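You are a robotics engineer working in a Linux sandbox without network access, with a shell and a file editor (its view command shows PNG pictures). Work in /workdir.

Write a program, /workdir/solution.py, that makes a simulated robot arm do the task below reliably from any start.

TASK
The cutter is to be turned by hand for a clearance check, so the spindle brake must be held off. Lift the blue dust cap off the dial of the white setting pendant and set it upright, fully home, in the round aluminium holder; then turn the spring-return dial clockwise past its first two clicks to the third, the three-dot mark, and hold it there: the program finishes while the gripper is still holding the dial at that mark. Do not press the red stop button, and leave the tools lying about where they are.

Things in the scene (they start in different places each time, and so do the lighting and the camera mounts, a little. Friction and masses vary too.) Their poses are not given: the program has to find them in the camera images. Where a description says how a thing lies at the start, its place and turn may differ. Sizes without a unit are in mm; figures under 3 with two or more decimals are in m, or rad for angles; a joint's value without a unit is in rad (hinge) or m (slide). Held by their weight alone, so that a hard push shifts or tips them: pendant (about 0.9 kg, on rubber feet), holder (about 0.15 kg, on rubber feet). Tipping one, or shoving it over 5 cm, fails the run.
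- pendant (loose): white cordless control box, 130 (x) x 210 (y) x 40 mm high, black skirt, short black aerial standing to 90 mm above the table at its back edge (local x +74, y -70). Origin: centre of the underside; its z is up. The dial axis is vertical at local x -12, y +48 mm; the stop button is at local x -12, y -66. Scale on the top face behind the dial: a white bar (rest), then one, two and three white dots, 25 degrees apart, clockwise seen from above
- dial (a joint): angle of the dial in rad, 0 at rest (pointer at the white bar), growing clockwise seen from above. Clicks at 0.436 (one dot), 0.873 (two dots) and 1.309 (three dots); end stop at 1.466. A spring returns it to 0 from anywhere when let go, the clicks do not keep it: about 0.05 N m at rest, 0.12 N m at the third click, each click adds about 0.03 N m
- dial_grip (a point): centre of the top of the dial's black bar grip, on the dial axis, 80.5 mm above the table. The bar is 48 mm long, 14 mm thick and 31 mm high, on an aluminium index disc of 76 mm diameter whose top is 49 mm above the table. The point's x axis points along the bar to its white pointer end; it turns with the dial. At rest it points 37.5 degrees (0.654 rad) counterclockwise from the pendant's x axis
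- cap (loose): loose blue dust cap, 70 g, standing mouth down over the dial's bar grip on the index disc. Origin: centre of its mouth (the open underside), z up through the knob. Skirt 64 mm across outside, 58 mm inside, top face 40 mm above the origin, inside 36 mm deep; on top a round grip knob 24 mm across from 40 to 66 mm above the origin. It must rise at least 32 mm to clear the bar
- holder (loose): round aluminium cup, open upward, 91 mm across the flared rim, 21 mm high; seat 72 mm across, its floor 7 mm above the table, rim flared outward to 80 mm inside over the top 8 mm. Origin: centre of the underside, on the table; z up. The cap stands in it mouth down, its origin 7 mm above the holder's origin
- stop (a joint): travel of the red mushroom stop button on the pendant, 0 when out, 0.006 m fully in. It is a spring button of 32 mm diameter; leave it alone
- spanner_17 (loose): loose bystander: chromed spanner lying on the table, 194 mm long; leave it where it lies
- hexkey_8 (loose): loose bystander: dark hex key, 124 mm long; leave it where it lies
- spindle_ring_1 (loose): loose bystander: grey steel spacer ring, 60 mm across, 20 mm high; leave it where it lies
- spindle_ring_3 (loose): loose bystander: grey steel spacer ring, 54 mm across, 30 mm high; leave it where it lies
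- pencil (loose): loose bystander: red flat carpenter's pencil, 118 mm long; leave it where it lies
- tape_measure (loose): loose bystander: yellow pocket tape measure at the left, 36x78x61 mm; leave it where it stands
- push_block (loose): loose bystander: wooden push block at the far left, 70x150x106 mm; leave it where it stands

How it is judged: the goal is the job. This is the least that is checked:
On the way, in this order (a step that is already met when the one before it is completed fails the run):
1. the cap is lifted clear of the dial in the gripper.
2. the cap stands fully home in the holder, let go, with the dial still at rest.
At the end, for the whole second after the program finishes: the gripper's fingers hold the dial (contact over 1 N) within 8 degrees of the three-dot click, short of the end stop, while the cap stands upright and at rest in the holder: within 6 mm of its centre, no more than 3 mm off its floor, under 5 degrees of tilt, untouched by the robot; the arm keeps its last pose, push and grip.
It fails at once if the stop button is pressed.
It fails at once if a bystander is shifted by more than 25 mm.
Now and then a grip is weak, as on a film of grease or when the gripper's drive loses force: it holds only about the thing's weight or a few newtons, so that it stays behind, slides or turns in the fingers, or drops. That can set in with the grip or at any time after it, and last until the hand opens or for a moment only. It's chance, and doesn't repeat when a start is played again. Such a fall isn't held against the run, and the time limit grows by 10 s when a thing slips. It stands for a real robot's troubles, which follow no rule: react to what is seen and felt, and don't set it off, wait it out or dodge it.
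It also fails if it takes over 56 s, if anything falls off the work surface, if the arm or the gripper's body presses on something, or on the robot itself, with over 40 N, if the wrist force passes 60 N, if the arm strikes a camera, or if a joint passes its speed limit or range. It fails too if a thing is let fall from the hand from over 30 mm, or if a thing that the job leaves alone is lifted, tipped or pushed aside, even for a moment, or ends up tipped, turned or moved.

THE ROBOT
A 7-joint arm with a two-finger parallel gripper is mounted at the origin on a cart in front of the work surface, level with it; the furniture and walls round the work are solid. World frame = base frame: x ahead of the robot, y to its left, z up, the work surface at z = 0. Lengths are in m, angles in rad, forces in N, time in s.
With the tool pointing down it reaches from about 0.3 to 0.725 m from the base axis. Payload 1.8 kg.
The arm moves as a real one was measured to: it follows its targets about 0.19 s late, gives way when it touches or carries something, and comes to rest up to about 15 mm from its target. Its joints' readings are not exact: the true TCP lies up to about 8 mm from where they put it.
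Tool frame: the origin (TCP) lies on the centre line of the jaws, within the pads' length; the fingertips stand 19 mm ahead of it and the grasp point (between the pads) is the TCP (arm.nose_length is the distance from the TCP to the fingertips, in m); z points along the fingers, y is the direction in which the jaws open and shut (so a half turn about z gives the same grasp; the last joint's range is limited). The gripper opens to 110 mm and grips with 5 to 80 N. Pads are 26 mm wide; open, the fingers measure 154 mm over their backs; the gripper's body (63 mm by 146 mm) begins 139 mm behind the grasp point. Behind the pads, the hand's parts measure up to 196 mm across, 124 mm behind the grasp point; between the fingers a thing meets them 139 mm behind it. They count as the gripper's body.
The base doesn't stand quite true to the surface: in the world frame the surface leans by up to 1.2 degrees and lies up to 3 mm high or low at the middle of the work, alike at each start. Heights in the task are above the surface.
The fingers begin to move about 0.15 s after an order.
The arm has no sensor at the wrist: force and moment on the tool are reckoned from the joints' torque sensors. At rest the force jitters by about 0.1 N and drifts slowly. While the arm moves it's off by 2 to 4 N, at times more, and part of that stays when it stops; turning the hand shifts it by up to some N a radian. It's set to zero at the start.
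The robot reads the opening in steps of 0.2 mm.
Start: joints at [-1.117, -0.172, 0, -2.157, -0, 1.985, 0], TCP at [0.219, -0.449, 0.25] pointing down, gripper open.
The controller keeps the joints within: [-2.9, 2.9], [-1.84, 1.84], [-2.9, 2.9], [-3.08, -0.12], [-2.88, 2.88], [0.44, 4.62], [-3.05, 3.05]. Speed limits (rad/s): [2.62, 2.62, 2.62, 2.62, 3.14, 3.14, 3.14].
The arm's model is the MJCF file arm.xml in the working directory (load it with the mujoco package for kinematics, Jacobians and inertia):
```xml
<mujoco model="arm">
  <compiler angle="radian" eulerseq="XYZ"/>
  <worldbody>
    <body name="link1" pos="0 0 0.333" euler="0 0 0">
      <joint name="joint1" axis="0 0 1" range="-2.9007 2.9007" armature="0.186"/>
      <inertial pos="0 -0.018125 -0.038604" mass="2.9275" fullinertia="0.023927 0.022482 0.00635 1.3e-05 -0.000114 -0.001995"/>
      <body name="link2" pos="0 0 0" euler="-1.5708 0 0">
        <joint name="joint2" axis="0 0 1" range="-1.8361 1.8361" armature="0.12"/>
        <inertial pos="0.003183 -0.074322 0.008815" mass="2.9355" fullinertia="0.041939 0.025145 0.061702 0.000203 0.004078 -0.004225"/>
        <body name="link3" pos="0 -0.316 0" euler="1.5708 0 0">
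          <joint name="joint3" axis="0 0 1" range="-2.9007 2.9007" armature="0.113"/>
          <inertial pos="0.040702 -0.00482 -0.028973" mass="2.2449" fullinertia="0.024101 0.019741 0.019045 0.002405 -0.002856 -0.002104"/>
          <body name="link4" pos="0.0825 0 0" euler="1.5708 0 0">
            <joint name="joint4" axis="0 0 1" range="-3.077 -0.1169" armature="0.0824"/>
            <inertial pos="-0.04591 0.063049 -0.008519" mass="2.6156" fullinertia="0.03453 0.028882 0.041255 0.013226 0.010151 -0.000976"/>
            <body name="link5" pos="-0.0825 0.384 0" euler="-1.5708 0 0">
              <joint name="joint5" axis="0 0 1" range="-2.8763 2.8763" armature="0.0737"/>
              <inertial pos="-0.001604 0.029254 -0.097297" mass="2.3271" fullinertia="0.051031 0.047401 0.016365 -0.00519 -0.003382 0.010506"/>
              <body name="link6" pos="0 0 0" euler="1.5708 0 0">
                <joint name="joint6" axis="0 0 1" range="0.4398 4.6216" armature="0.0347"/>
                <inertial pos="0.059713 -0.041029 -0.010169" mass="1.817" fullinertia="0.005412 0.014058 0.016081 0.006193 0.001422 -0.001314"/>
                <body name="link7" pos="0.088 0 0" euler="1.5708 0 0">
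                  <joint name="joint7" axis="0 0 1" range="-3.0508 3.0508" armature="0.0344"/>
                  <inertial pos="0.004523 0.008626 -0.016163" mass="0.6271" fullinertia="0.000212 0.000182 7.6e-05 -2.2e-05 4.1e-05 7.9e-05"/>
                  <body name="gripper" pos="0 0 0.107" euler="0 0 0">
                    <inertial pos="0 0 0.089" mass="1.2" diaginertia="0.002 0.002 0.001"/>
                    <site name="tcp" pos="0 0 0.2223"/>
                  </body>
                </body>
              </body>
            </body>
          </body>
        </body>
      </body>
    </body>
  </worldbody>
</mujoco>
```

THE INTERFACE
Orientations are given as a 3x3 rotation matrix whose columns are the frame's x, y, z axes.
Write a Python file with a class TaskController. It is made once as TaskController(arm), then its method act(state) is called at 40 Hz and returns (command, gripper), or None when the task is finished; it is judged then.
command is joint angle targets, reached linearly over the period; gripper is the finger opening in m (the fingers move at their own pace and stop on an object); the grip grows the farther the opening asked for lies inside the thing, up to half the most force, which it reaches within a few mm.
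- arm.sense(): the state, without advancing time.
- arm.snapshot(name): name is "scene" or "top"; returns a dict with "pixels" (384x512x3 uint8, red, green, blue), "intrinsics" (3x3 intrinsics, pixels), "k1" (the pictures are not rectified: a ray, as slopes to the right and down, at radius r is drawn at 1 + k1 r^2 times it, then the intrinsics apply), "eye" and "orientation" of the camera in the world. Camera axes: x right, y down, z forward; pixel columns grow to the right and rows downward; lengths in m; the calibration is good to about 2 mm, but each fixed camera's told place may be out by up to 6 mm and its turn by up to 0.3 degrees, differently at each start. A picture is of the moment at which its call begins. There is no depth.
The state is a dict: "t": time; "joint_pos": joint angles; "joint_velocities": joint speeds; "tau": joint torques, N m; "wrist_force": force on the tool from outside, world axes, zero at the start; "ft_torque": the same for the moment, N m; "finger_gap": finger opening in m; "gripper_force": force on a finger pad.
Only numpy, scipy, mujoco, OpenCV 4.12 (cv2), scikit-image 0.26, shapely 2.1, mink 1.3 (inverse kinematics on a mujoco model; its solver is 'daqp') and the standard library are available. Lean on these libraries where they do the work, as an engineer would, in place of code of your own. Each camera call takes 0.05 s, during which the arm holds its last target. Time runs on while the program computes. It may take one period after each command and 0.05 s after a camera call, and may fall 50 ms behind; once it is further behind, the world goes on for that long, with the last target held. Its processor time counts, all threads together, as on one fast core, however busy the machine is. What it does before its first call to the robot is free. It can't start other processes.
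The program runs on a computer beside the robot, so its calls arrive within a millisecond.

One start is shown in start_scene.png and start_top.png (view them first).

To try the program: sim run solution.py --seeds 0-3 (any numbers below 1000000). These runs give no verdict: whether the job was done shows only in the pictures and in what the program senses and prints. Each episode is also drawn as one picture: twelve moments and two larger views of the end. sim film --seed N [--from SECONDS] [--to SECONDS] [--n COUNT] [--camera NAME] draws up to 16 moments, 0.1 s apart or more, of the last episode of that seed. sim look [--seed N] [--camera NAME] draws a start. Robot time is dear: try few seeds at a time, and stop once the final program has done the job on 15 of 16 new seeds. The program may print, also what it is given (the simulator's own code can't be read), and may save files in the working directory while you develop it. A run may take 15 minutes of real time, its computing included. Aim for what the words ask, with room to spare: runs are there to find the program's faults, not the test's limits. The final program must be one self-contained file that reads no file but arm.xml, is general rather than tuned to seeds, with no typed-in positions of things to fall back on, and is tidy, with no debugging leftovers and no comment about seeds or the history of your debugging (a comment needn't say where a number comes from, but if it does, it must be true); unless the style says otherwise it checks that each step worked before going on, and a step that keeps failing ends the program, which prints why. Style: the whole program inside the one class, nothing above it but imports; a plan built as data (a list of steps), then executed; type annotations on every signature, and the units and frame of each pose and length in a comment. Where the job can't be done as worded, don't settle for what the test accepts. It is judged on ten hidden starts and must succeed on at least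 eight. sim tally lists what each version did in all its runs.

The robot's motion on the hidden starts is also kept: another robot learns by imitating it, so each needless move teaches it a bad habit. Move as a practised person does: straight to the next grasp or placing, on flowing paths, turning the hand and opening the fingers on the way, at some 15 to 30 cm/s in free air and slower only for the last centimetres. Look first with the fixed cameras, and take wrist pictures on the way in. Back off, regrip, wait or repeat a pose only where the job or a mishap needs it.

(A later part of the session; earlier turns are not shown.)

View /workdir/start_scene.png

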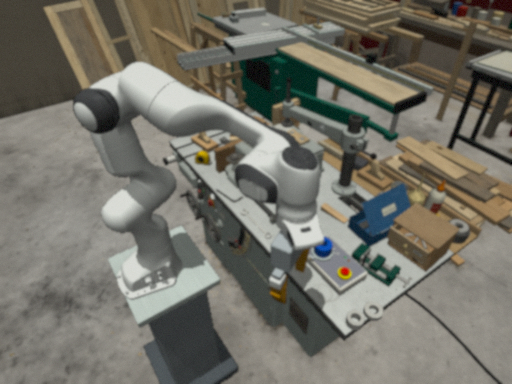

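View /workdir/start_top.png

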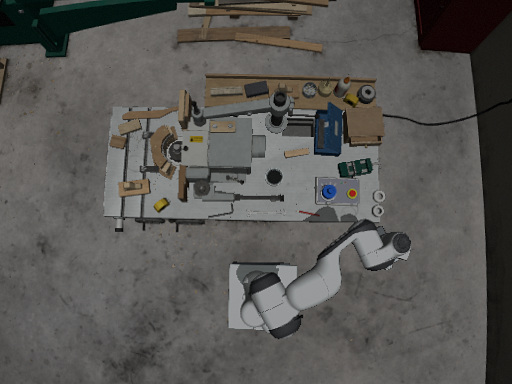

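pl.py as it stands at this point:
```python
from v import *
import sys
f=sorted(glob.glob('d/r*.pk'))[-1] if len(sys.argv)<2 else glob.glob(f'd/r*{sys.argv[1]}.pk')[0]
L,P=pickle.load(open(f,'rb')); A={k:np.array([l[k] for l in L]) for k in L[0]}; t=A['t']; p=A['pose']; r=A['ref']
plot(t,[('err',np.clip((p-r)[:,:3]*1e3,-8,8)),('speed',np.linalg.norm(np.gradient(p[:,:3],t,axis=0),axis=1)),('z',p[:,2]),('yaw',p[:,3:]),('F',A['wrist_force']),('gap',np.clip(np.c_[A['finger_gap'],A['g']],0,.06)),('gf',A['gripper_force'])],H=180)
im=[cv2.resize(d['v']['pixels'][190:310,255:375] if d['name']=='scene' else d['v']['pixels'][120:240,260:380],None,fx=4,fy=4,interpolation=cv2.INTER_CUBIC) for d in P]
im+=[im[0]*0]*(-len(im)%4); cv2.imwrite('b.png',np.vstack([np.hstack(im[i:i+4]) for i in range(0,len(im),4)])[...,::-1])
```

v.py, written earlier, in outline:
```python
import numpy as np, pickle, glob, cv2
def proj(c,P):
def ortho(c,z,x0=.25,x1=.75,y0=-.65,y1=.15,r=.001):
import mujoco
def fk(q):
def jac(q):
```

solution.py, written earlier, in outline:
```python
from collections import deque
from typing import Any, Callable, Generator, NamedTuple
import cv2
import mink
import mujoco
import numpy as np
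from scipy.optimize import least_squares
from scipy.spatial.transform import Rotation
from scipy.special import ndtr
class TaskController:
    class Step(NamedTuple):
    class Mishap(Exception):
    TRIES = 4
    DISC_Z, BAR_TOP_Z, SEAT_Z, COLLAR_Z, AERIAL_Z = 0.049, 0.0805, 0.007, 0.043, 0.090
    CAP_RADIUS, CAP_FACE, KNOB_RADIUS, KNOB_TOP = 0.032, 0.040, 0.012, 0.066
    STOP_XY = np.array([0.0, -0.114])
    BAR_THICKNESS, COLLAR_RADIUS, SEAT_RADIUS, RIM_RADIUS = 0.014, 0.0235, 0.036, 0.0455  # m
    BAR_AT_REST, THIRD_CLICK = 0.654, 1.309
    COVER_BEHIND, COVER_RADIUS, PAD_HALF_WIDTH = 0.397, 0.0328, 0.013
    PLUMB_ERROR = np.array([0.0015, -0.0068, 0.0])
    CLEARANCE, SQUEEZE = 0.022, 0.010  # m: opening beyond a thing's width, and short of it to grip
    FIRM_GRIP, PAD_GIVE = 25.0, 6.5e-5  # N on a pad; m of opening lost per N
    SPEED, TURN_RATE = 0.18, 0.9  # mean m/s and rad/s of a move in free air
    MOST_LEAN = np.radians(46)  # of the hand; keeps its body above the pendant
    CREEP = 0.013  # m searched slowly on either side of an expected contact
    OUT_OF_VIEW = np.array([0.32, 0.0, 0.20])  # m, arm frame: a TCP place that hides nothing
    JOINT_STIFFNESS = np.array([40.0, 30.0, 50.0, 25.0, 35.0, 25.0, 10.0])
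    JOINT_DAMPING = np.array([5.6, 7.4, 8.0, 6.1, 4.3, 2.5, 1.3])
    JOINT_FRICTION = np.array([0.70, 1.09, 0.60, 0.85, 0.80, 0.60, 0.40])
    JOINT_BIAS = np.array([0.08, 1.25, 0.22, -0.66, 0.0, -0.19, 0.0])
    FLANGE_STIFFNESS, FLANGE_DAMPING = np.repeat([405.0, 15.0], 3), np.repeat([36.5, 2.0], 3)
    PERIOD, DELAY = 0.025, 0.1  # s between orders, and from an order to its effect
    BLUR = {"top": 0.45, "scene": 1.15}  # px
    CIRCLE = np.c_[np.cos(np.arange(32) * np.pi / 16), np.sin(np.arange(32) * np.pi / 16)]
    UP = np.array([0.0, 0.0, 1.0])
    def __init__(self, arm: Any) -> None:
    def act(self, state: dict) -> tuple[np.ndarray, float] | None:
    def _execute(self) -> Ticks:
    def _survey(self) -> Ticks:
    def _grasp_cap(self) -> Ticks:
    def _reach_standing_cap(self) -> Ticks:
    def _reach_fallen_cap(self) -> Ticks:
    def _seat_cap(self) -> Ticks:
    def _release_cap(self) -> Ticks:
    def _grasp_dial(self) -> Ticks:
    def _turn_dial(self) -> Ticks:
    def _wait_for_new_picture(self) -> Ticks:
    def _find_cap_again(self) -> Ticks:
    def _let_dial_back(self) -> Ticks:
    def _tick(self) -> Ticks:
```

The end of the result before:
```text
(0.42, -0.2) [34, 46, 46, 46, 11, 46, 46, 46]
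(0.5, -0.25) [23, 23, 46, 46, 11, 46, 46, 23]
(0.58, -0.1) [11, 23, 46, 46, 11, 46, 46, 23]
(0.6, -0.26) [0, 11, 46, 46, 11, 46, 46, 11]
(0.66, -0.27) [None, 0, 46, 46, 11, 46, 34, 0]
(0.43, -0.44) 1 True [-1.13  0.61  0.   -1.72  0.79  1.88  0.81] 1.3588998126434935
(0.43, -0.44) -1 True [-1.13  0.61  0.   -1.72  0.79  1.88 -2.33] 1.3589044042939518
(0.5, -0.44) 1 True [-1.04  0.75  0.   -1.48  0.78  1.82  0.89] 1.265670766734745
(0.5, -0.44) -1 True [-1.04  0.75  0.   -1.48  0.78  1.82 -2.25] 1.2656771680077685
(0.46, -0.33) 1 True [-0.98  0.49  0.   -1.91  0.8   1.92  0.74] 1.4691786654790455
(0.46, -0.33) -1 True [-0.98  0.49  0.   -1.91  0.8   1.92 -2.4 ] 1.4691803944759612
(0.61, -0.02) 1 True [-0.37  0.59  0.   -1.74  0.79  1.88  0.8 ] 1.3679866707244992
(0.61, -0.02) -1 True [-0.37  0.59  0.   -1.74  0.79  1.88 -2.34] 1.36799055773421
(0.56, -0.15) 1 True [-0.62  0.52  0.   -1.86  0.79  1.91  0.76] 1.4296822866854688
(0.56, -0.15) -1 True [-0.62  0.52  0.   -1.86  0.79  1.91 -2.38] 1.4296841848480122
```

```bash
cd /workdir; export OMP_NUM_THREADS=1; rm d/k*; sed -i 's/\[.1,.5,.8,1.05,1.25,.65,.9,.35\]\[k%8\]/{-9:1.05,-27:.5}.get(round(s.dial[1]*100),[.65,1.25,.9,.35,.55,.75,1.0,.45][k%8])/' hook.txt; python mk.py hook.txt; sim run dev.py --seeds 9,11,13,14 | grep -v "dark\|fit warm"
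```

```text
seed 9: ran (55.56 s, 1.98 s of it while the program computed)
  peaks (forces smoothed over 0.04 s; joint_speed as a share of its limit): {'wrist_N': 8.72, 'joint_speed': 0.58}
  printed:
    id 1799222106964982865
    3.12 shift [-0.  -0.  -0.1]
    3.25 fit blue [12.4  7.9] 0.1
    3.45 fit blue [-2.5  0.7] 0.1
    3.45 shift [-1.6  1.4 -0. ]
    DROP at 1.05
    5.0 s, seat the cap: the cap has slipped out of the fingers
    5.40 fit blue [-0.1  0.3] 0.96
    located [ 578. -279.   22.] tilt 53 [-0.07 -0.79  0.6 ]
    8.41 home [120.   49.1  15. ] [-0.07 -0.79  0.6 ] dial [ 0.563 -0.091 -0.   ] holder [ 0.458 -0.328 -0.   ]
    13.7 s, grasp the cap: no firm grip: 0 N at 14 mm
    located [ 591. -297.   14.] tilt 34 [-0.56  0.08  0.83]
    18.08 home [133.4  30.3   7.4] [-0.56  0.08  0.83] dial [ 0.563 -0.091 -0.   ] holder [ 0.458 -0.328 -0.   ]
    22.5 s, grasp the cap: no firm grip: 0 N at 14 mm
    located [ 582. -315.   50.] tilt 150 [ 0.43  0.25 -0.87]
    26.39 home [124.4  12.9  43.2] [ 0.43  0.25 -0.87] dial [ 0.563 -0.091 -0.   ] holder [ 0.458 -0.328 -0.   ]
    35.19 home [-4.7 -9.1 31. ] [0.58 0.8  0.15] dial [ 0.563 -0.091 -0.   ] holder [ 0.458 -0.328 -0.   ]
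    35.2 s, let go of the cap: the cap did not come to stand on the holder's floor
    located [ 457. -348.   37.] tilt 90 [ 0.31  0.95 -0.  ]
    39.51 home [ -0.9 -20.3  29.9] [ 0.31  0.95 -0.  ] dial [ 0.563 -0.091 -0.   ] holder [ 0.458 -0.328 -0.   ]
    46.4 s, seat the cap: the cap has slipped out of the fingers
    located [ 461. -330.    5.] tilt 0 [0. 0. 1.]
    49.77 home [ 3.2 -2.1 -2.4] [0. 0. 1.] dial [ 0.563 -0.091 -0.   ] holder [ 0.458 -0.328 -0.   ]
    54.12 twist 0.2 [ 0.   0.8 -0. ] dial deg 75.0 0.011544 40.01126365693054
    The cap is in the holder and the dial is held at the third click.
seed 11: ran (37.58 s, 1.18 s of it while the program computed)
  peaks (forces smoothed over 0.04 s; joint_speed as a share of its limit): {'wrist_N': 11.7, 'joint_speed': 0.54}
  printed:
    id 1799222106979594994
    2.52 shift [-0.  -0.  -1.6]
    2.65 fit blue [ 7.2 -9.1] 0.15
    2.85 fit blue [-0.2  0.6] 0.11
    2.85 shift [ 0.1 -0.1  0. ]
    DROP at 0.65
    4.0 s, seat the cap: the cap has slipped out of the fingers
    4.42 fit blue [  0.1 -24.5] 0.9
    located [548. -92.  54.] tilt 131 [ 0.02 -0.75 -0.66]
    6.72 home [-11.  -78.2  48.6] [ 0.02 -0.75 -0.66] dial [ 0.476 -0.277 -0.002] holder [ 0.559 -0.014 -0.002]
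    19.04 home [ 1.6 -7.1 20.2] [0.02 0.63 0.78] dial [ 0.476 -0.277 -0.002] holder [ 0.559 -0.014 -0.002]
    19.0 s, let go of the cap: the cap did not come to stand on the holder's floor
    located [556. -16.  12.] tilt 0 [0. 0. 1.]
    22.73 home [-3.6 -2.6  7.1] [0. 0. 1.] dial [ 0.476 -0.277 -0.002] holder [ 0.559 -0.014 -0.002]
    26.02 home [-0.3 -0.9  6.9] [0. 0. 1.] dial [ 0.476 -0.277 -0.002] holder [ 0.559 -0.014 -0.002]
    26.0 s, let go of the cap: the cap did not come to stand on the holder's floor
    located [555. -13.  12.] tilt 0 [0. 0. 1.]
    28.95 home [-4.1  0.1  6.6] [0. 0. 1.] dial [ 0.476 -0.277 -0.002] holder [ 0.559 -0.014 -0.002]
    32.23 home [ 0.1 -1.   2.1] [0. 0. 1.] dial [ 0.476 -0.277 -0.002] holder [ 0.559 -0.014 -0.002]
    32.27 fit blue [2.5 3. ] 0.09
    36.20 twist 0.1 [ 0.1  0.3 -0.1] dial deg 75.0 0.011988 39.98805360025585
    The cap is in the holder and the dial is held at the third click.
seed 13: ran (2.18 s)
  peaks (forces smoothed over 0.04 s; joint_speed as a share of its limit): {'wrist_N': 0.07, 'joint_speed': 0.0}
  printed:
    id 1799222107166767943
    0.1 s, survey: the capped pendant and the holder are not both in view
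    0.3 s, survey: the capped pendant and the holder are not both in view
    0.6 s, survey: the capped pendant and the holder are not both in view
    0.8 s, survey: the capped pendant and the holder are not both in view
    Giving up on 'survey': it failed 4 times
seed 14: ran (14.72 s, 2.15 s of it while the program computed)
  peaks (forces smoothed over 0.04 s; joint_speed as a share of its limit): {'wrist_N': 8.62, 'joint_speed': 0.31}
  printed:
    id 1799222107385198140
    2.95 shift [-0.  -0.  -0.7]
    3.08 fit blue [8.  7.9] 0.07
    3.27 fit blue [2.6 0.1] 0.11
    3.27 shift [ 2.3 -2.1  0. ]
    DROP at 0.9
    4.6 s, seat the cap: the cap has slipped out of the fingers
    5.08 fit blue [ 2.  13.3] 0.99
    located [ 146. -267. -366.] tilt 29 [-0.48  0.11  0.87]
    8.32 home [-302.6  172.5 -372.1] [-0.48  0.11  0.87] dial [ 0.559 -0.142 -0.001] holder [ 0.449 -0.439 -0.001]
    8.3 s, grasp the cap: the cap is out of reach
    located [ 145. -269. -377.] tilt 29 [-0.45  0.15  0.88]
    10.04 home [-303.8  169.8 -383.3] [-0.45  0.15  0.88] dial [ 0.559 -0.142 -0.001] holder [ 0.449 -0.439 -0.001]
    10.0 s, grasp the cap: the cap is out of reach
    located [ 146. -267. -367.] tilt 29 [-0.48  0.11  0.87]
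    11.66 home [-302.6  172.3 -373.3] [-0.48  0.11  0.87] dial [ 0.559 -0.142 -0.001] holder [ 0.449 -0.439 -0.001]
    11.7 s, grasp the cap: the cap is out of reach
    located [ 146. -268. -372.] tilt 29 [-0.47  0.12  0.87]
    13.32 home [-302.8  171.4 -377.9] [-0.47  0.12  0.87] dial [ 0.559 -0.142 -0.001] holder [ 0.449 -0.439 -0.001]
    13.3 s, grasp the cap: the cap is out of reach
    Giving up on 'grasp the cap': it failed 4 times
seed 9 drawn, picture: /workdir/pics/film_30_9.png
seed 11 drawn, picture: /workdir/pics/film_30_11.png
seed 13 drawn, picture: /workdir/pics/film_30_13.png
seed 14 drawn, picture: /workdir/pics/film_30_14.png
4 run
```

```bash
cd /workdir; export OMP_NUM_THREADS=1; python pl.py 982865; cp b.png b9.png; python pl.py 594994; cp b.png b11.png; cat > s13.py <<'E'
from v import *
from solution import TaskController as T
import sys
np.set_printoptions(precision=3,suppress=True,linewidth=190)
class Arm: nose_length=.019
L,R=pickle.load(open(glob.glob('d/r*767943.pk')[0],'rb')); c=T(Arm()); v=dict(R[0]['v'],pixels=R[0]['v']['pixels'].astype(float))
print(c._blobs(v,c._is_blue,.08,.032),c._blobs(v,c._is_warm,.043,.0235),c._find_holder(v))
p=v['pixels'][130:230,250:400]
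cv2.imwrite('c.png',cv2.resize(np.vstack([p,np.dstack([c._is_warm(p),0*p[...,0],c._is_blue(p)])*255]).astype(np.uint8),None,fx=7,fy=7,interpolation=0)[...,::-1])
E
python s13.py
```

View /workdir/c.png

View /workdir/b9.png

View /workdir/a.png

```text
[array([ 0.494, -0.235,  0.08 ])] [array([0.751, 0.339, 0.043]), array([ 0.462, -0.345,  0.043]), array([0.448, 0.505, 0.043])] None
```

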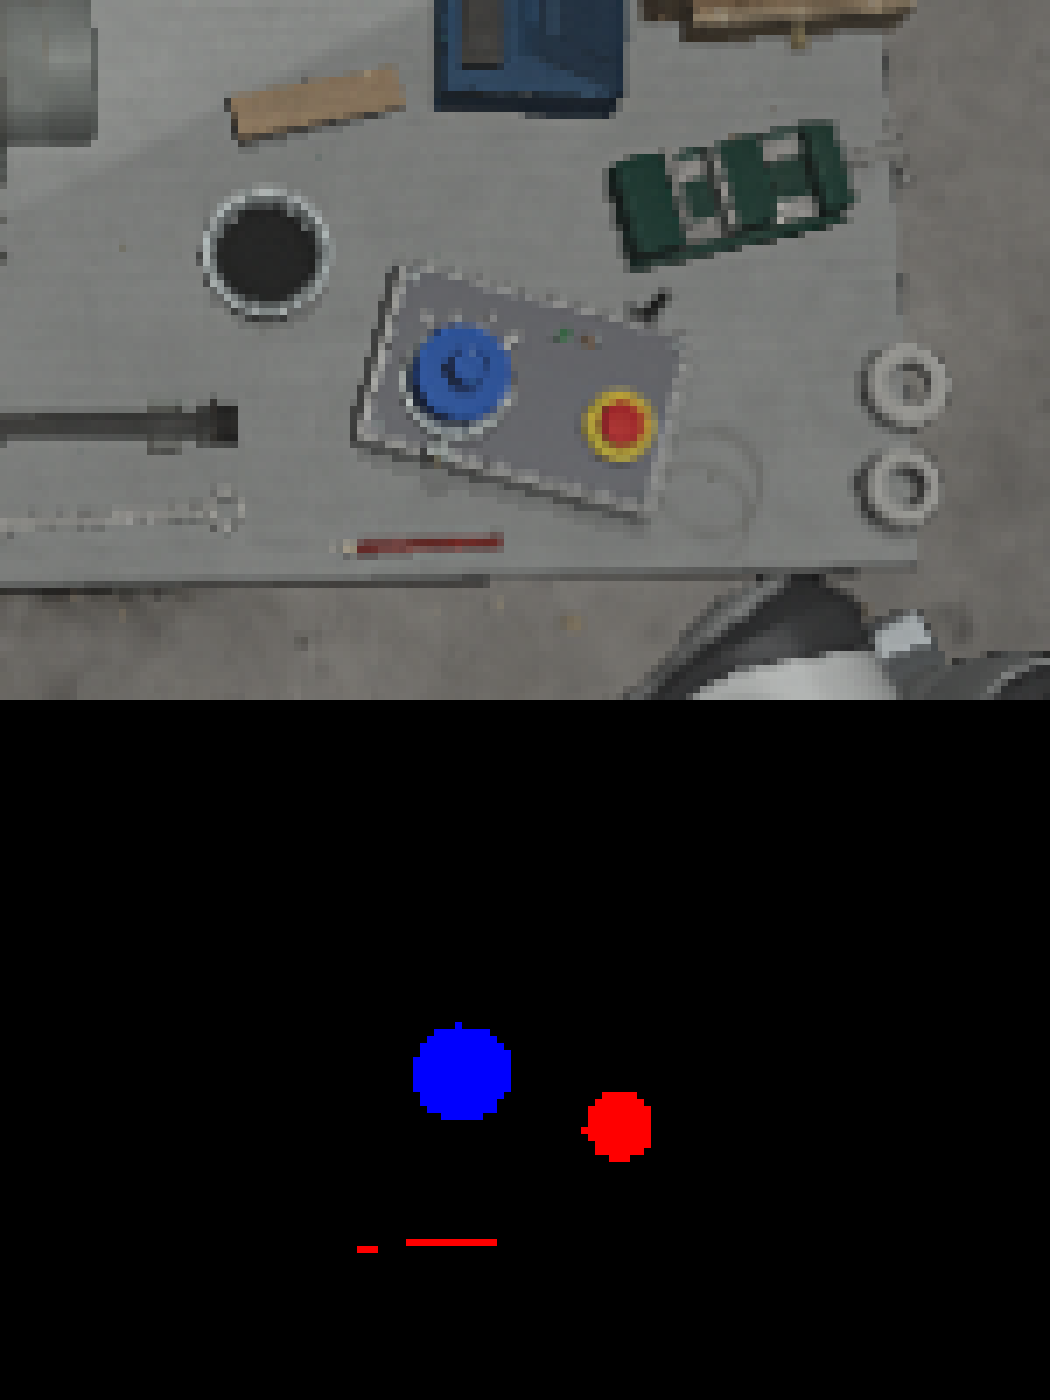

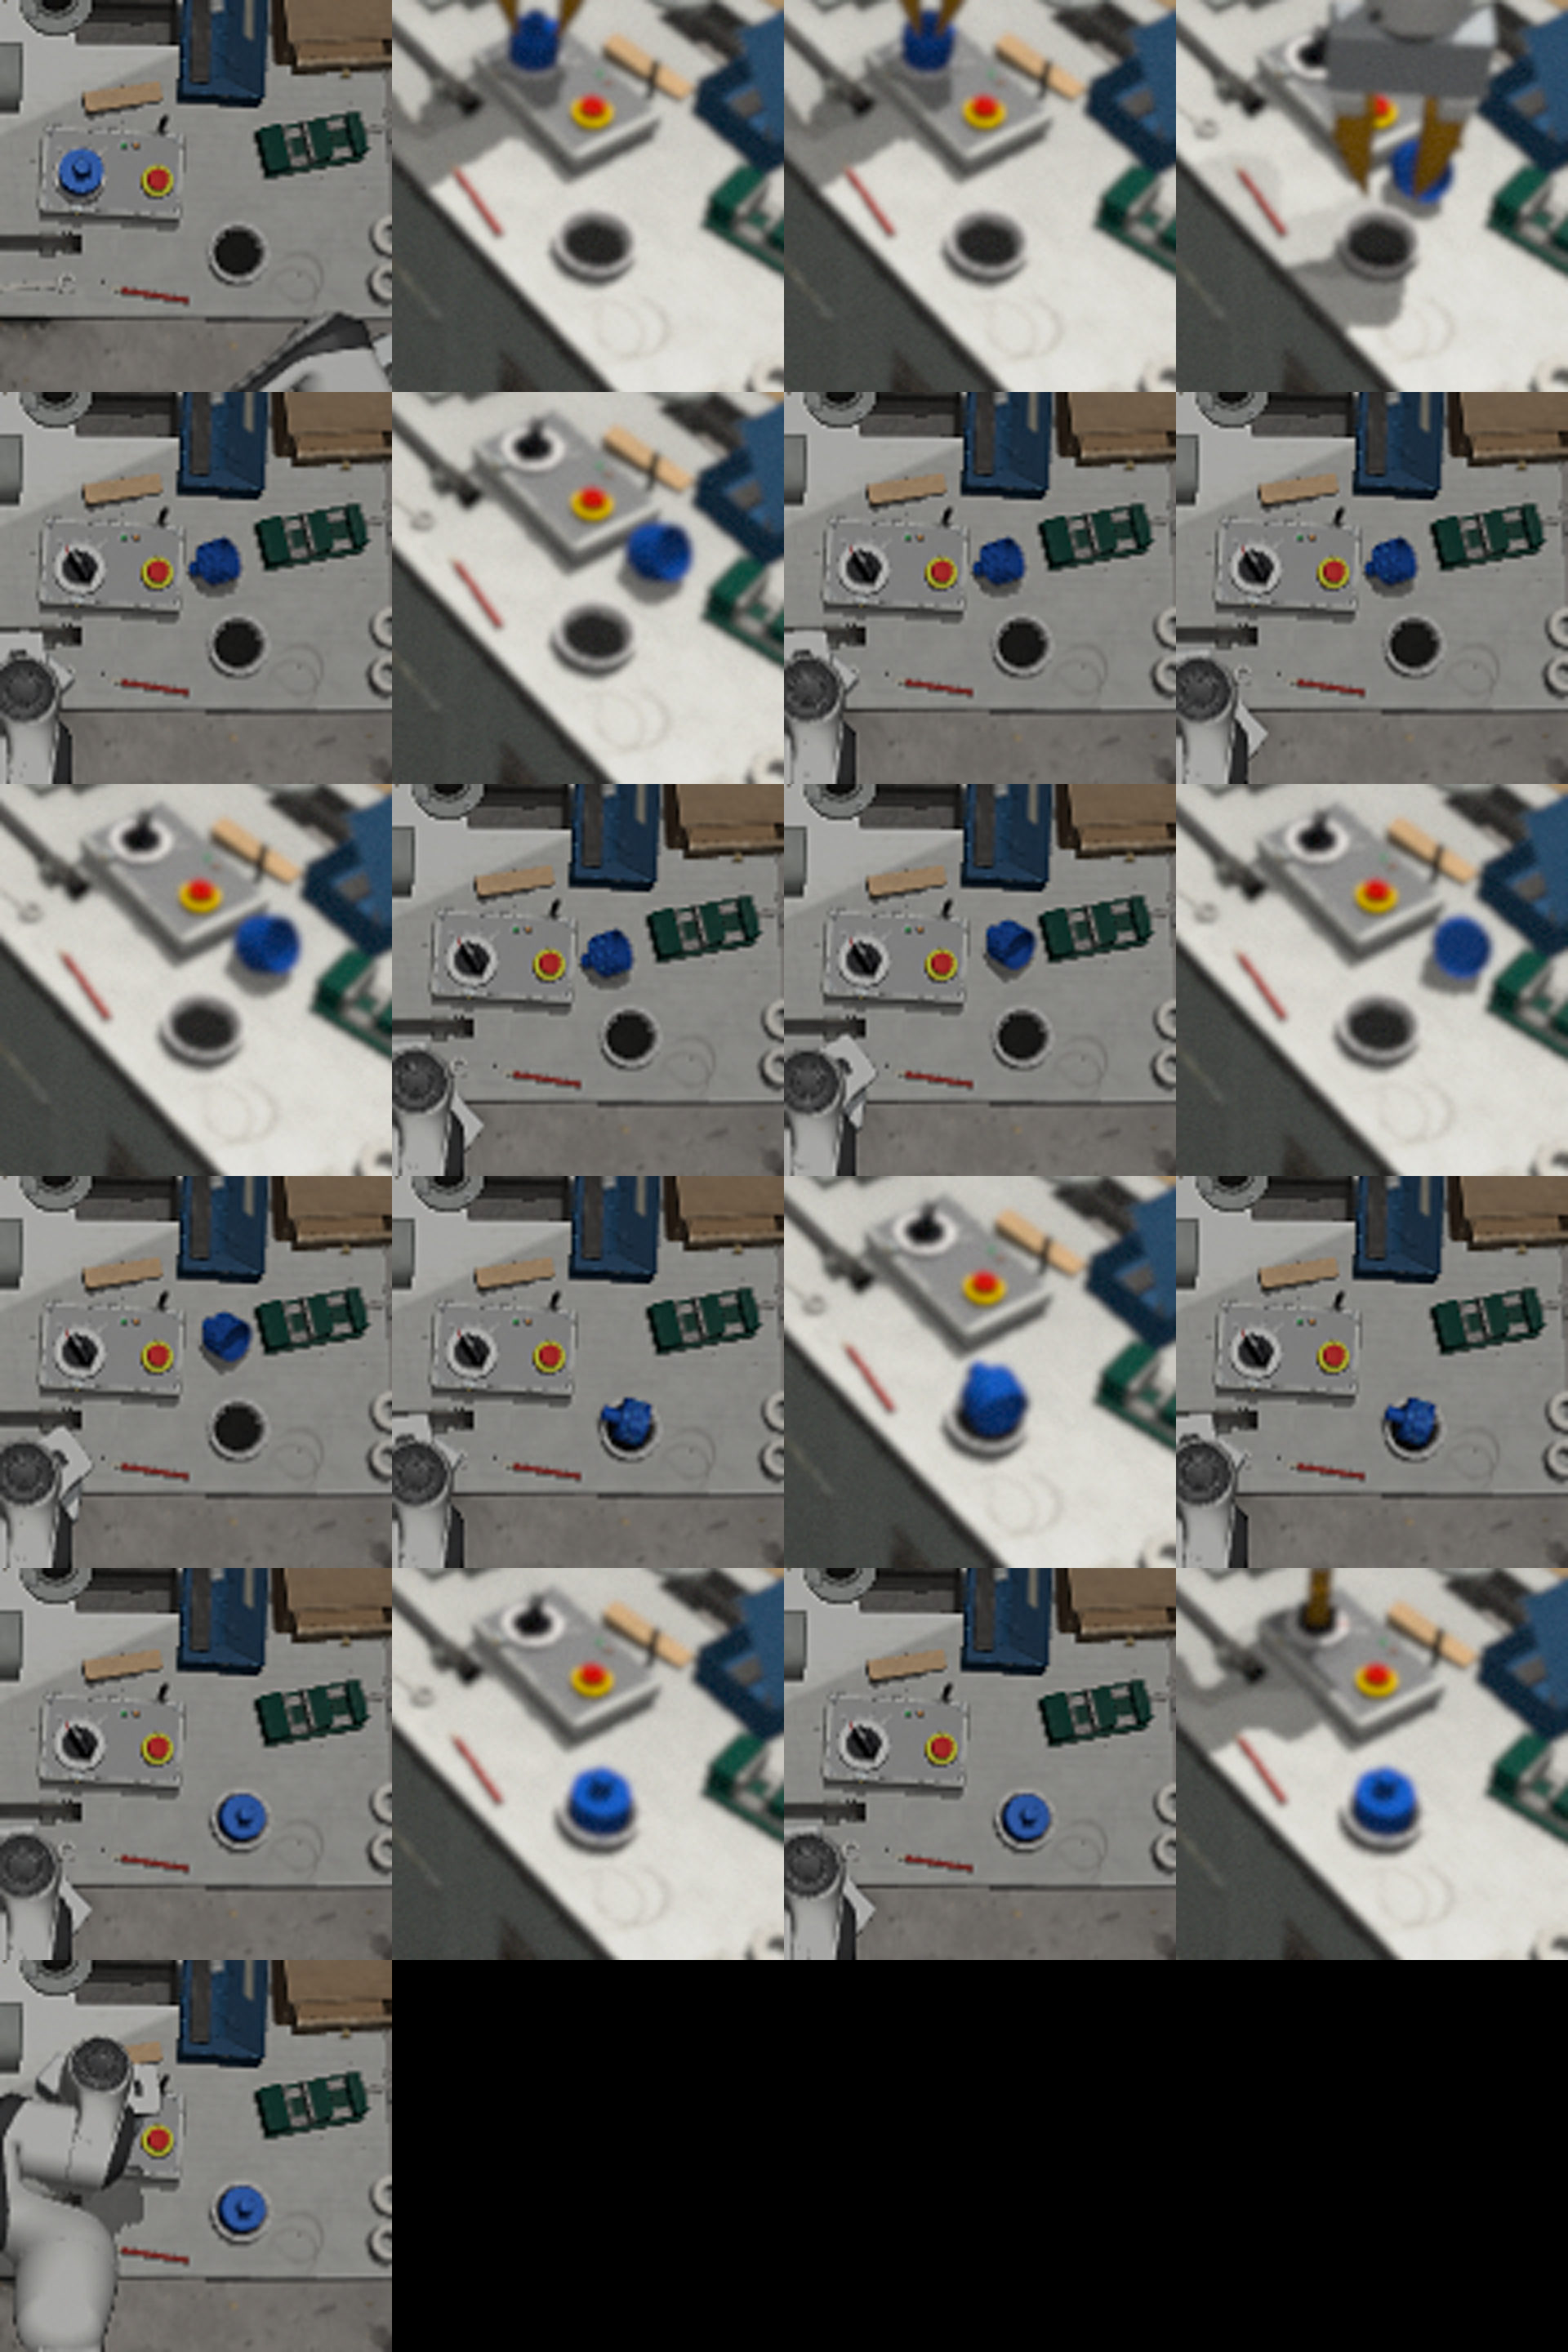

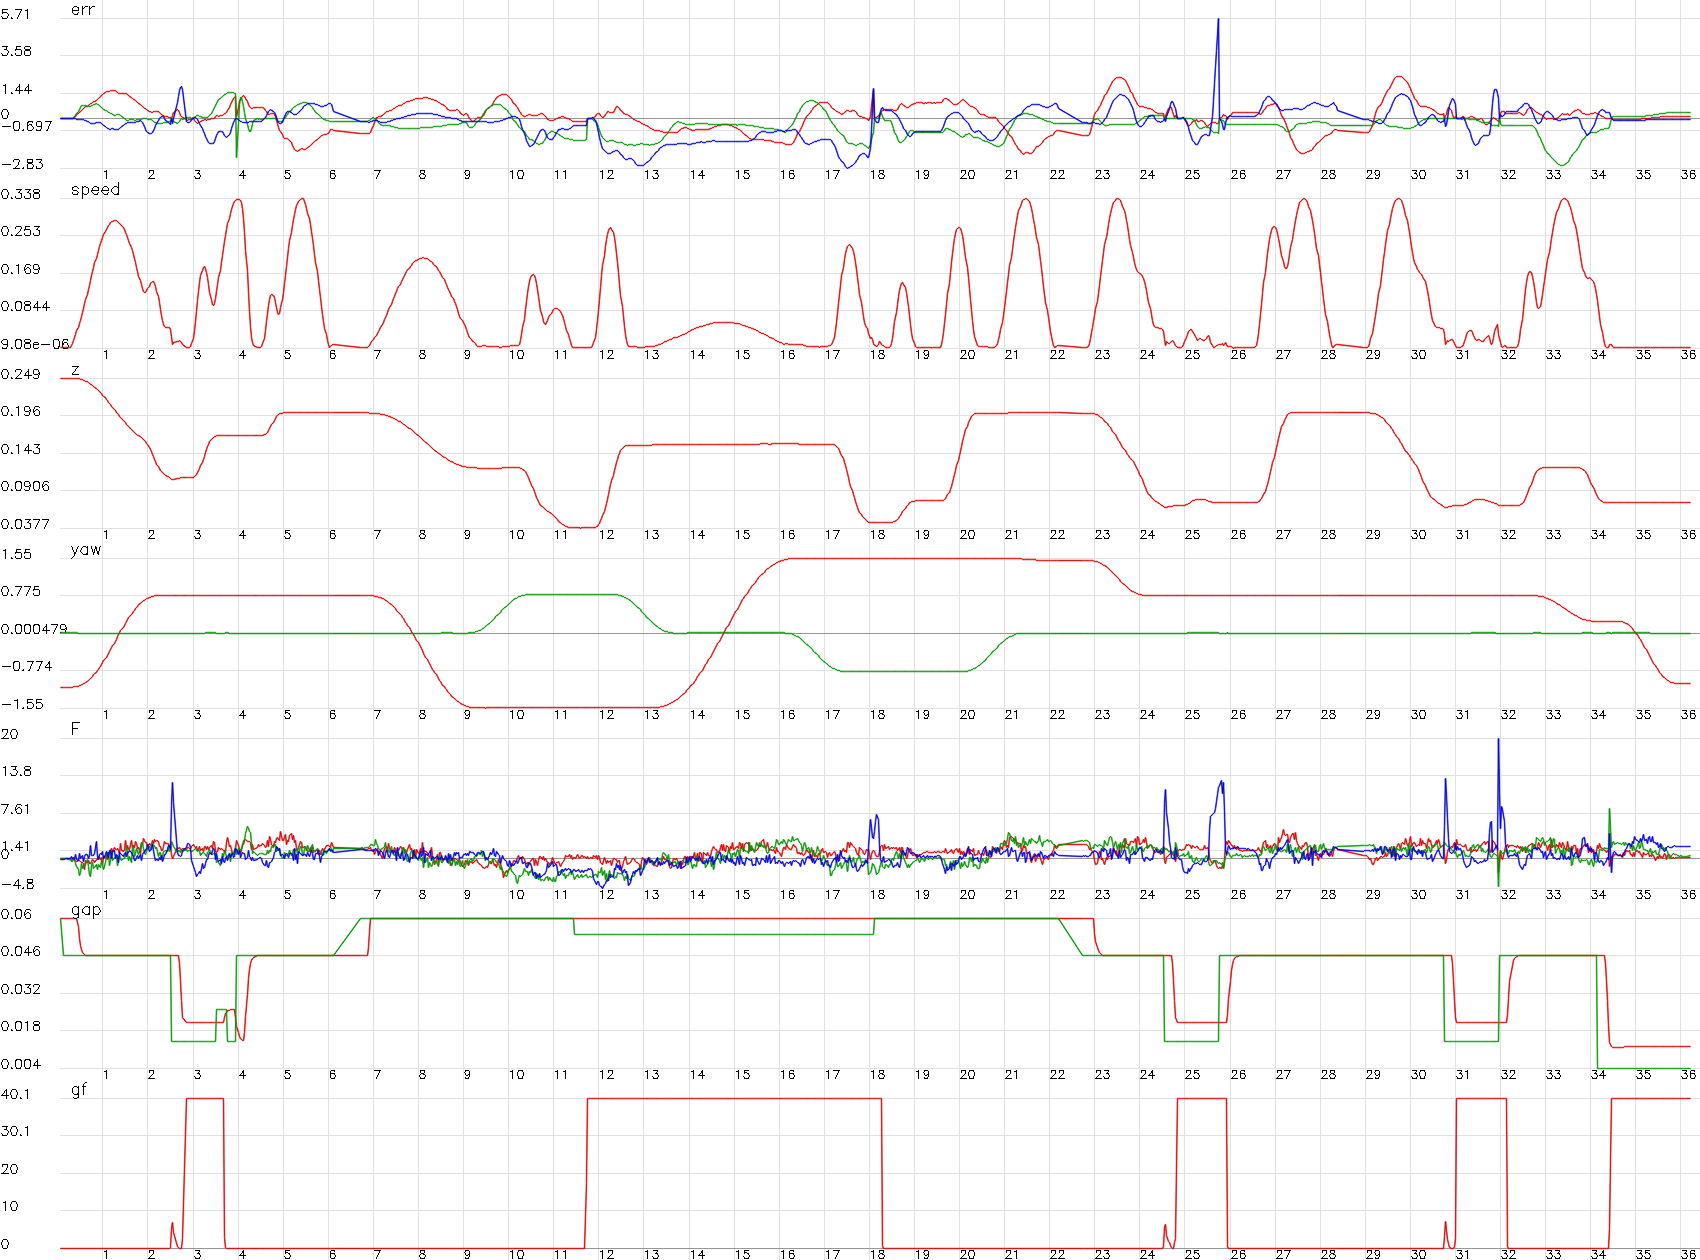

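```bash
cd /workdir; export OMP_NUM_THREADS=1; cat > f.py <<'E'
from v import *
np.set_printoptions(precision=2,suppress=True,linewidth=190)
for g,t0,t1 in (('594994',25.3,25.8),('594994',31.5,32.0),('594994',24.35,24.6),('472472',4.55,4.85)):
    L,R=pickle.load(open(glob.glob(f'd/r*{g}.pk')[0],'rb')); S=[l for l in L if t0<l['t']<t1]; b=S[0]; print(g)
    for l in S: print('%.2f'%l['t'],l['pose'][:3]*1e3,(l['pose']-l['ref'])[:3]*1e3,l['wrist_force']-b['wrist_force'],l['ft_torque']-b['ft_torque'])
E
python f.py
```

```text
594994
25.32 [557.82 -15.16  78.34] [-0.16 -0.58 -1.25] [0. 0. 0.] [0. 0. 0.]
25.35 [558.25 -14.85  78.32] [-0.13 -0.59 -1.14] [0.09 0.17 0.02] [ 0.01 -0.05  0.01]
25.38 [558.62 -14.54  78.21] [-0.14 -0.57 -1.05] [0.04 0.46 0.11] [ 0.01 -0.09  0.02]
25.40 [558.89 -14.24  78.02] [-0.18 -0.53 -0.98] [0.03 0.44 0.89] [ 0.07 -0.09  0.02]
25.43 [559.07 -14.    77.72] [-0.25 -0.5  -0.94] [0.64 0.43 0.6 ] [ 0.05 -0.08 -0.01]
25.45 [559.16 -13.84  77.31] [-0.35 -0.48 -0.94] [0.22 0.75 0.64] [-0.   -0.03  0.03]
25.48 [559.19 -13.79  76.81] [-0.41 -0.5  -0.95] [0.12 1.08 0.57] [-0.01  0.03  0.02]
25.50 [559.19 -13.79  76.22] [-0.46 -0.54 -0.97] [0.31 0.72 0.76] [-0.04 -0.02  0.  ]
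25.52 [559.22 -13.8   75.54] [-0.43 -0.55 -1.  ] [-0.01  0.02  1.21] [-0.03 -0.02  0.02]
25.55 [559.28 -13.8   74.85] [-0.37 -0.55 -0.99] [-1.5  -0.63  5.66] [-0.38  0.33  0.05]
25.57 [559.37 -13.87  74.42] [-0.29 -0.62 -0.63] [-1.73 -0.71  7.98] [-0.31  0.64  0.07]
25.60 [559.4  -13.99  74.32] [-0.25 -0.74  0.12] [-2.22 -0.24  8.35] [-0.14  0.71  0.1 ]
25.62 [559.39 -14.07  74.32] [-0.26 -0.82  1.03] [-2.11  0.25  8.48] [0.02 0.77 0.09]
25.65 [559.41 -14.07  74.32] [-0.24 -0.82  1.99] [-1.86  0.01  8.69] [-0.11  0.7   0.07]
25.68 [559.39 -14.07  74.25] [-0.26 -0.82  2.94] [-1.98  0.14  9.36] [-0.05  0.78  0.08]
25.70 [559.38 -14.07  74.15] [-0.27 -0.83  3.87] [-2.62  0.1  10.57] [-0.1   0.88  0.11]
25.73 [559.37 -14.07  73.99] [-0.29 -0.82  4.8 ] [-2.88 -0.23 11.68] [-0.16  0.95  0.11]
25.75 [559.36 -14.09  73.82] [-0.29 -0.85  5.71] [-3.05 -0.28 12.77] [-0.21  1.08  0.1 ]
25.77 [559.38 -14.13  73.64] [0. 0. 0.] [-2.94 -0.19 13.07] [-0.19  1.04  0.11]
594994
31.52 [557.71 -13.57  78.54] [-0.05 -0.17 -1.28] [0. 0. 0.] [0. 0. 0.]
31.55 [558.18 -13.58  78.49] [-0.03 -0.19 -1.18] [0.28 0.26 0.02] [-0.01 -0.04  0.  ]
31.57 [558.58 -13.59  78.37] [-0.04 -0.22 -1.09] [ 0.17 -0.63 -0.03] [ 0.01 -0.09 -0.01]
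31.60 [558.88 -13.6   78.16] [-0.1  -0.24 -1.01] [ 0.6  -0.25  0.05] [-0.   -0.08 -0.01]
31.62 [559.05 -13.6   77.85] [-0.2  -0.25 -0.97] [ 0.8  -0.7   0.01] [-0.   -0.07 -0.04]
31.65 [559.12 -13.6   77.43] [-0.3  -0.26 -0.96] [ 0.91 -0.76  0.42] [ 0.03 -0.06 -0.04]
31.68 [559.17 -13.61  76.92] [-0.35 -0.26 -0.95] [ 0.4  -0.92  0.  ] [ 0.01 -0.01 -0.04]
31.70 [559.2  -13.61  76.32] [-0.35 -0.27 -0.97] [ 0.83 -0.51  0.47] [ 0.03 -0.03 -0.04]
31.73 [559.28 -13.61  75.65] [-0.28 -0.26 -0.98] [ 0.85 -0.21  1.68] [ 0.01  0.02 -0.04]
31.75 [559.38 -13.61  74.98] [-0.18 -0.27 -0.92] [-0.3  -1.06  4.84] [-0.22  0.3  -0.02]
31.77 [559.45 -13.66  74.52] [-0.1  -0.32 -0.57] [-0.92 -1.48  6.45] [-0.24  0.53 -0.  ]
31.80 [559.48 -13.74  74.32] [-0.08 -0.39  0.1 ] [-0.66 -1.73  6.68] [-0.14  0.59 -0.02]
31.82 [559.54 -13.77  74.15] [-0.01 -0.43  0.86] [ 1.02 -1.29  1.59] [-0.22  0.08 -0.06]
31.85 [559.57 -13.77  73.69] [ 0.02 -0.43  1.37] [ 0.84 -1.07  1.86] [-0.13  0.06 -0.05]
31.88 [559.55 -13.77  72.92] [ 0.   -0.43  1.62] [ 0.7  -0.96  2.11] [-0.08  0.03 -0.05]
31.90 [559.51 -13.77  71.87] [-0.04 -0.43  1.62] [-0.03 -1.37  2.65] [-0.06  0.   -0.03]
31.93 [559.41 -13.77  70.56] [-0.14 -0.43  1.39] [-0.12 -1.58  2.12] [-0.05 -0.04 -0.03]
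31.95 [559.36 -13.8   69.21] [-0.2  -0.45  1.13] [-4.26 -6.43 20.51] [-2.15  1.2  -0.  ]
31.98 [559.61 -14.33  69.12] [0. 0. 0.] [-2.55 -1.47 11.36] [0.03 0.99 0.02]
594994
24.38 [555.99 -16.01  74.39] [ 0.3   0.14 -0.12] [0. 0. 0.] [0. 0. 0.]
24.40 [555.97 -16.    73.26] [ 0.28  0.14 -0.18] [ 0.19 -0.28 -0.53] [-0.02  0.03 -0.02]
24.43 [555.95 -16.01  72.12] [ 0.26  0.14 -0.21] [ 0.01 -0.72 -0.5 ] [-0.01  0.02 -0.03]
24.45 [555.94 -16.01  71.01] [ 0.25  0.14 -0.22] [-0.75 -0.21 -0.21] [-0.01 -0.    0.02]
24.48 [555.94 -16.01  69.91] [ 0.25  0.14 -0.2 ] [-0.31 -0.12 -0.34] [-0.01 -0.01  0.01]
24.50 [555.96 -16.01  68.85] [ 0.27  0.14 -0.17] [-0.14 -0.39 -0.67] [-0.02  0.02 -0.01]
24.52 [555.98 -16.01  67.82] [ 0.29  0.14 -0.13] [ 0.6  -0.73 -0.35] [-0.02  0.07 -0.05]
24.55 [556.07 -16.01  66.98] [0. 0. 0.] [-1.65 -0.02  7.58] [ 0.1   0.75 -0.01]
24.57 [556.17 -16.01  66.79] [ 0.1   0.   -0.19] [-2.26 -0.35  9.91] [ 0.12  1.04 -0.01]
472472
4.58 [566.87 -28.95  90.25] [-0.97 -1.17 -2.34] [0. 0. 0.] [0. 0. 0.]
4.60 [566.91 -28.91  86.39] [-0.92 -1.13 -2.49] [-0.08 -0.8  -1.01] [-0.27 -0.16  0.18]
4.62 [567.02 -28.88  83.11] [-0.82 -1.1  -2.55] [ 0.86  0.67 -0.73] [ 0.17 -0.34 -0.15]
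4.65 [567.16 -28.86  80.42] [-0.68 -1.08 -2.51] [ 0.35  0.97 -1.34] [ 0.26 -0.32 -0.2 ]
4.67 [567.33 -28.86  78.3 ] [-0.51 -1.08 -2.36] [ 0.67  0.46 -0.87] [ 0.12 -0.34 -0.12]
4.70 [567.53 -28.87  76.73] [-0.3  -1.09 -2.08] [0.07 1.23 3.35] [ 0.42 -0.29 -0.05]
4.72 [568.07 -28.76  76.05] [ 0.24 -0.98 -1.3 ] [0.41 1.2  4.99] [ 0.33 -0.06 -0.04]
4.75 [568.41 -28.56  76.03] [ 0.58 -0.78 -0.12] [-0.99  1.64  5.1 ] [ 0.44  0.22 -0.13]
4.78 [568.56 -28.32  76.22] [ 0.73 -0.54  1.12] [-0.15  0.11  3.9 ] [-0.18 -0.19 -0.04]
4.80 [568.83 -28.19  76.33] [0. 0. 0.] [0.42 0.2  2.92] [-0.1  -0.36 -0.04]
4.83 [569.   -28.15  76.21] [ 0.17  0.04 -0.12] [0.54 0.29 1.28] [-0.   -0.42 -0.02]
```

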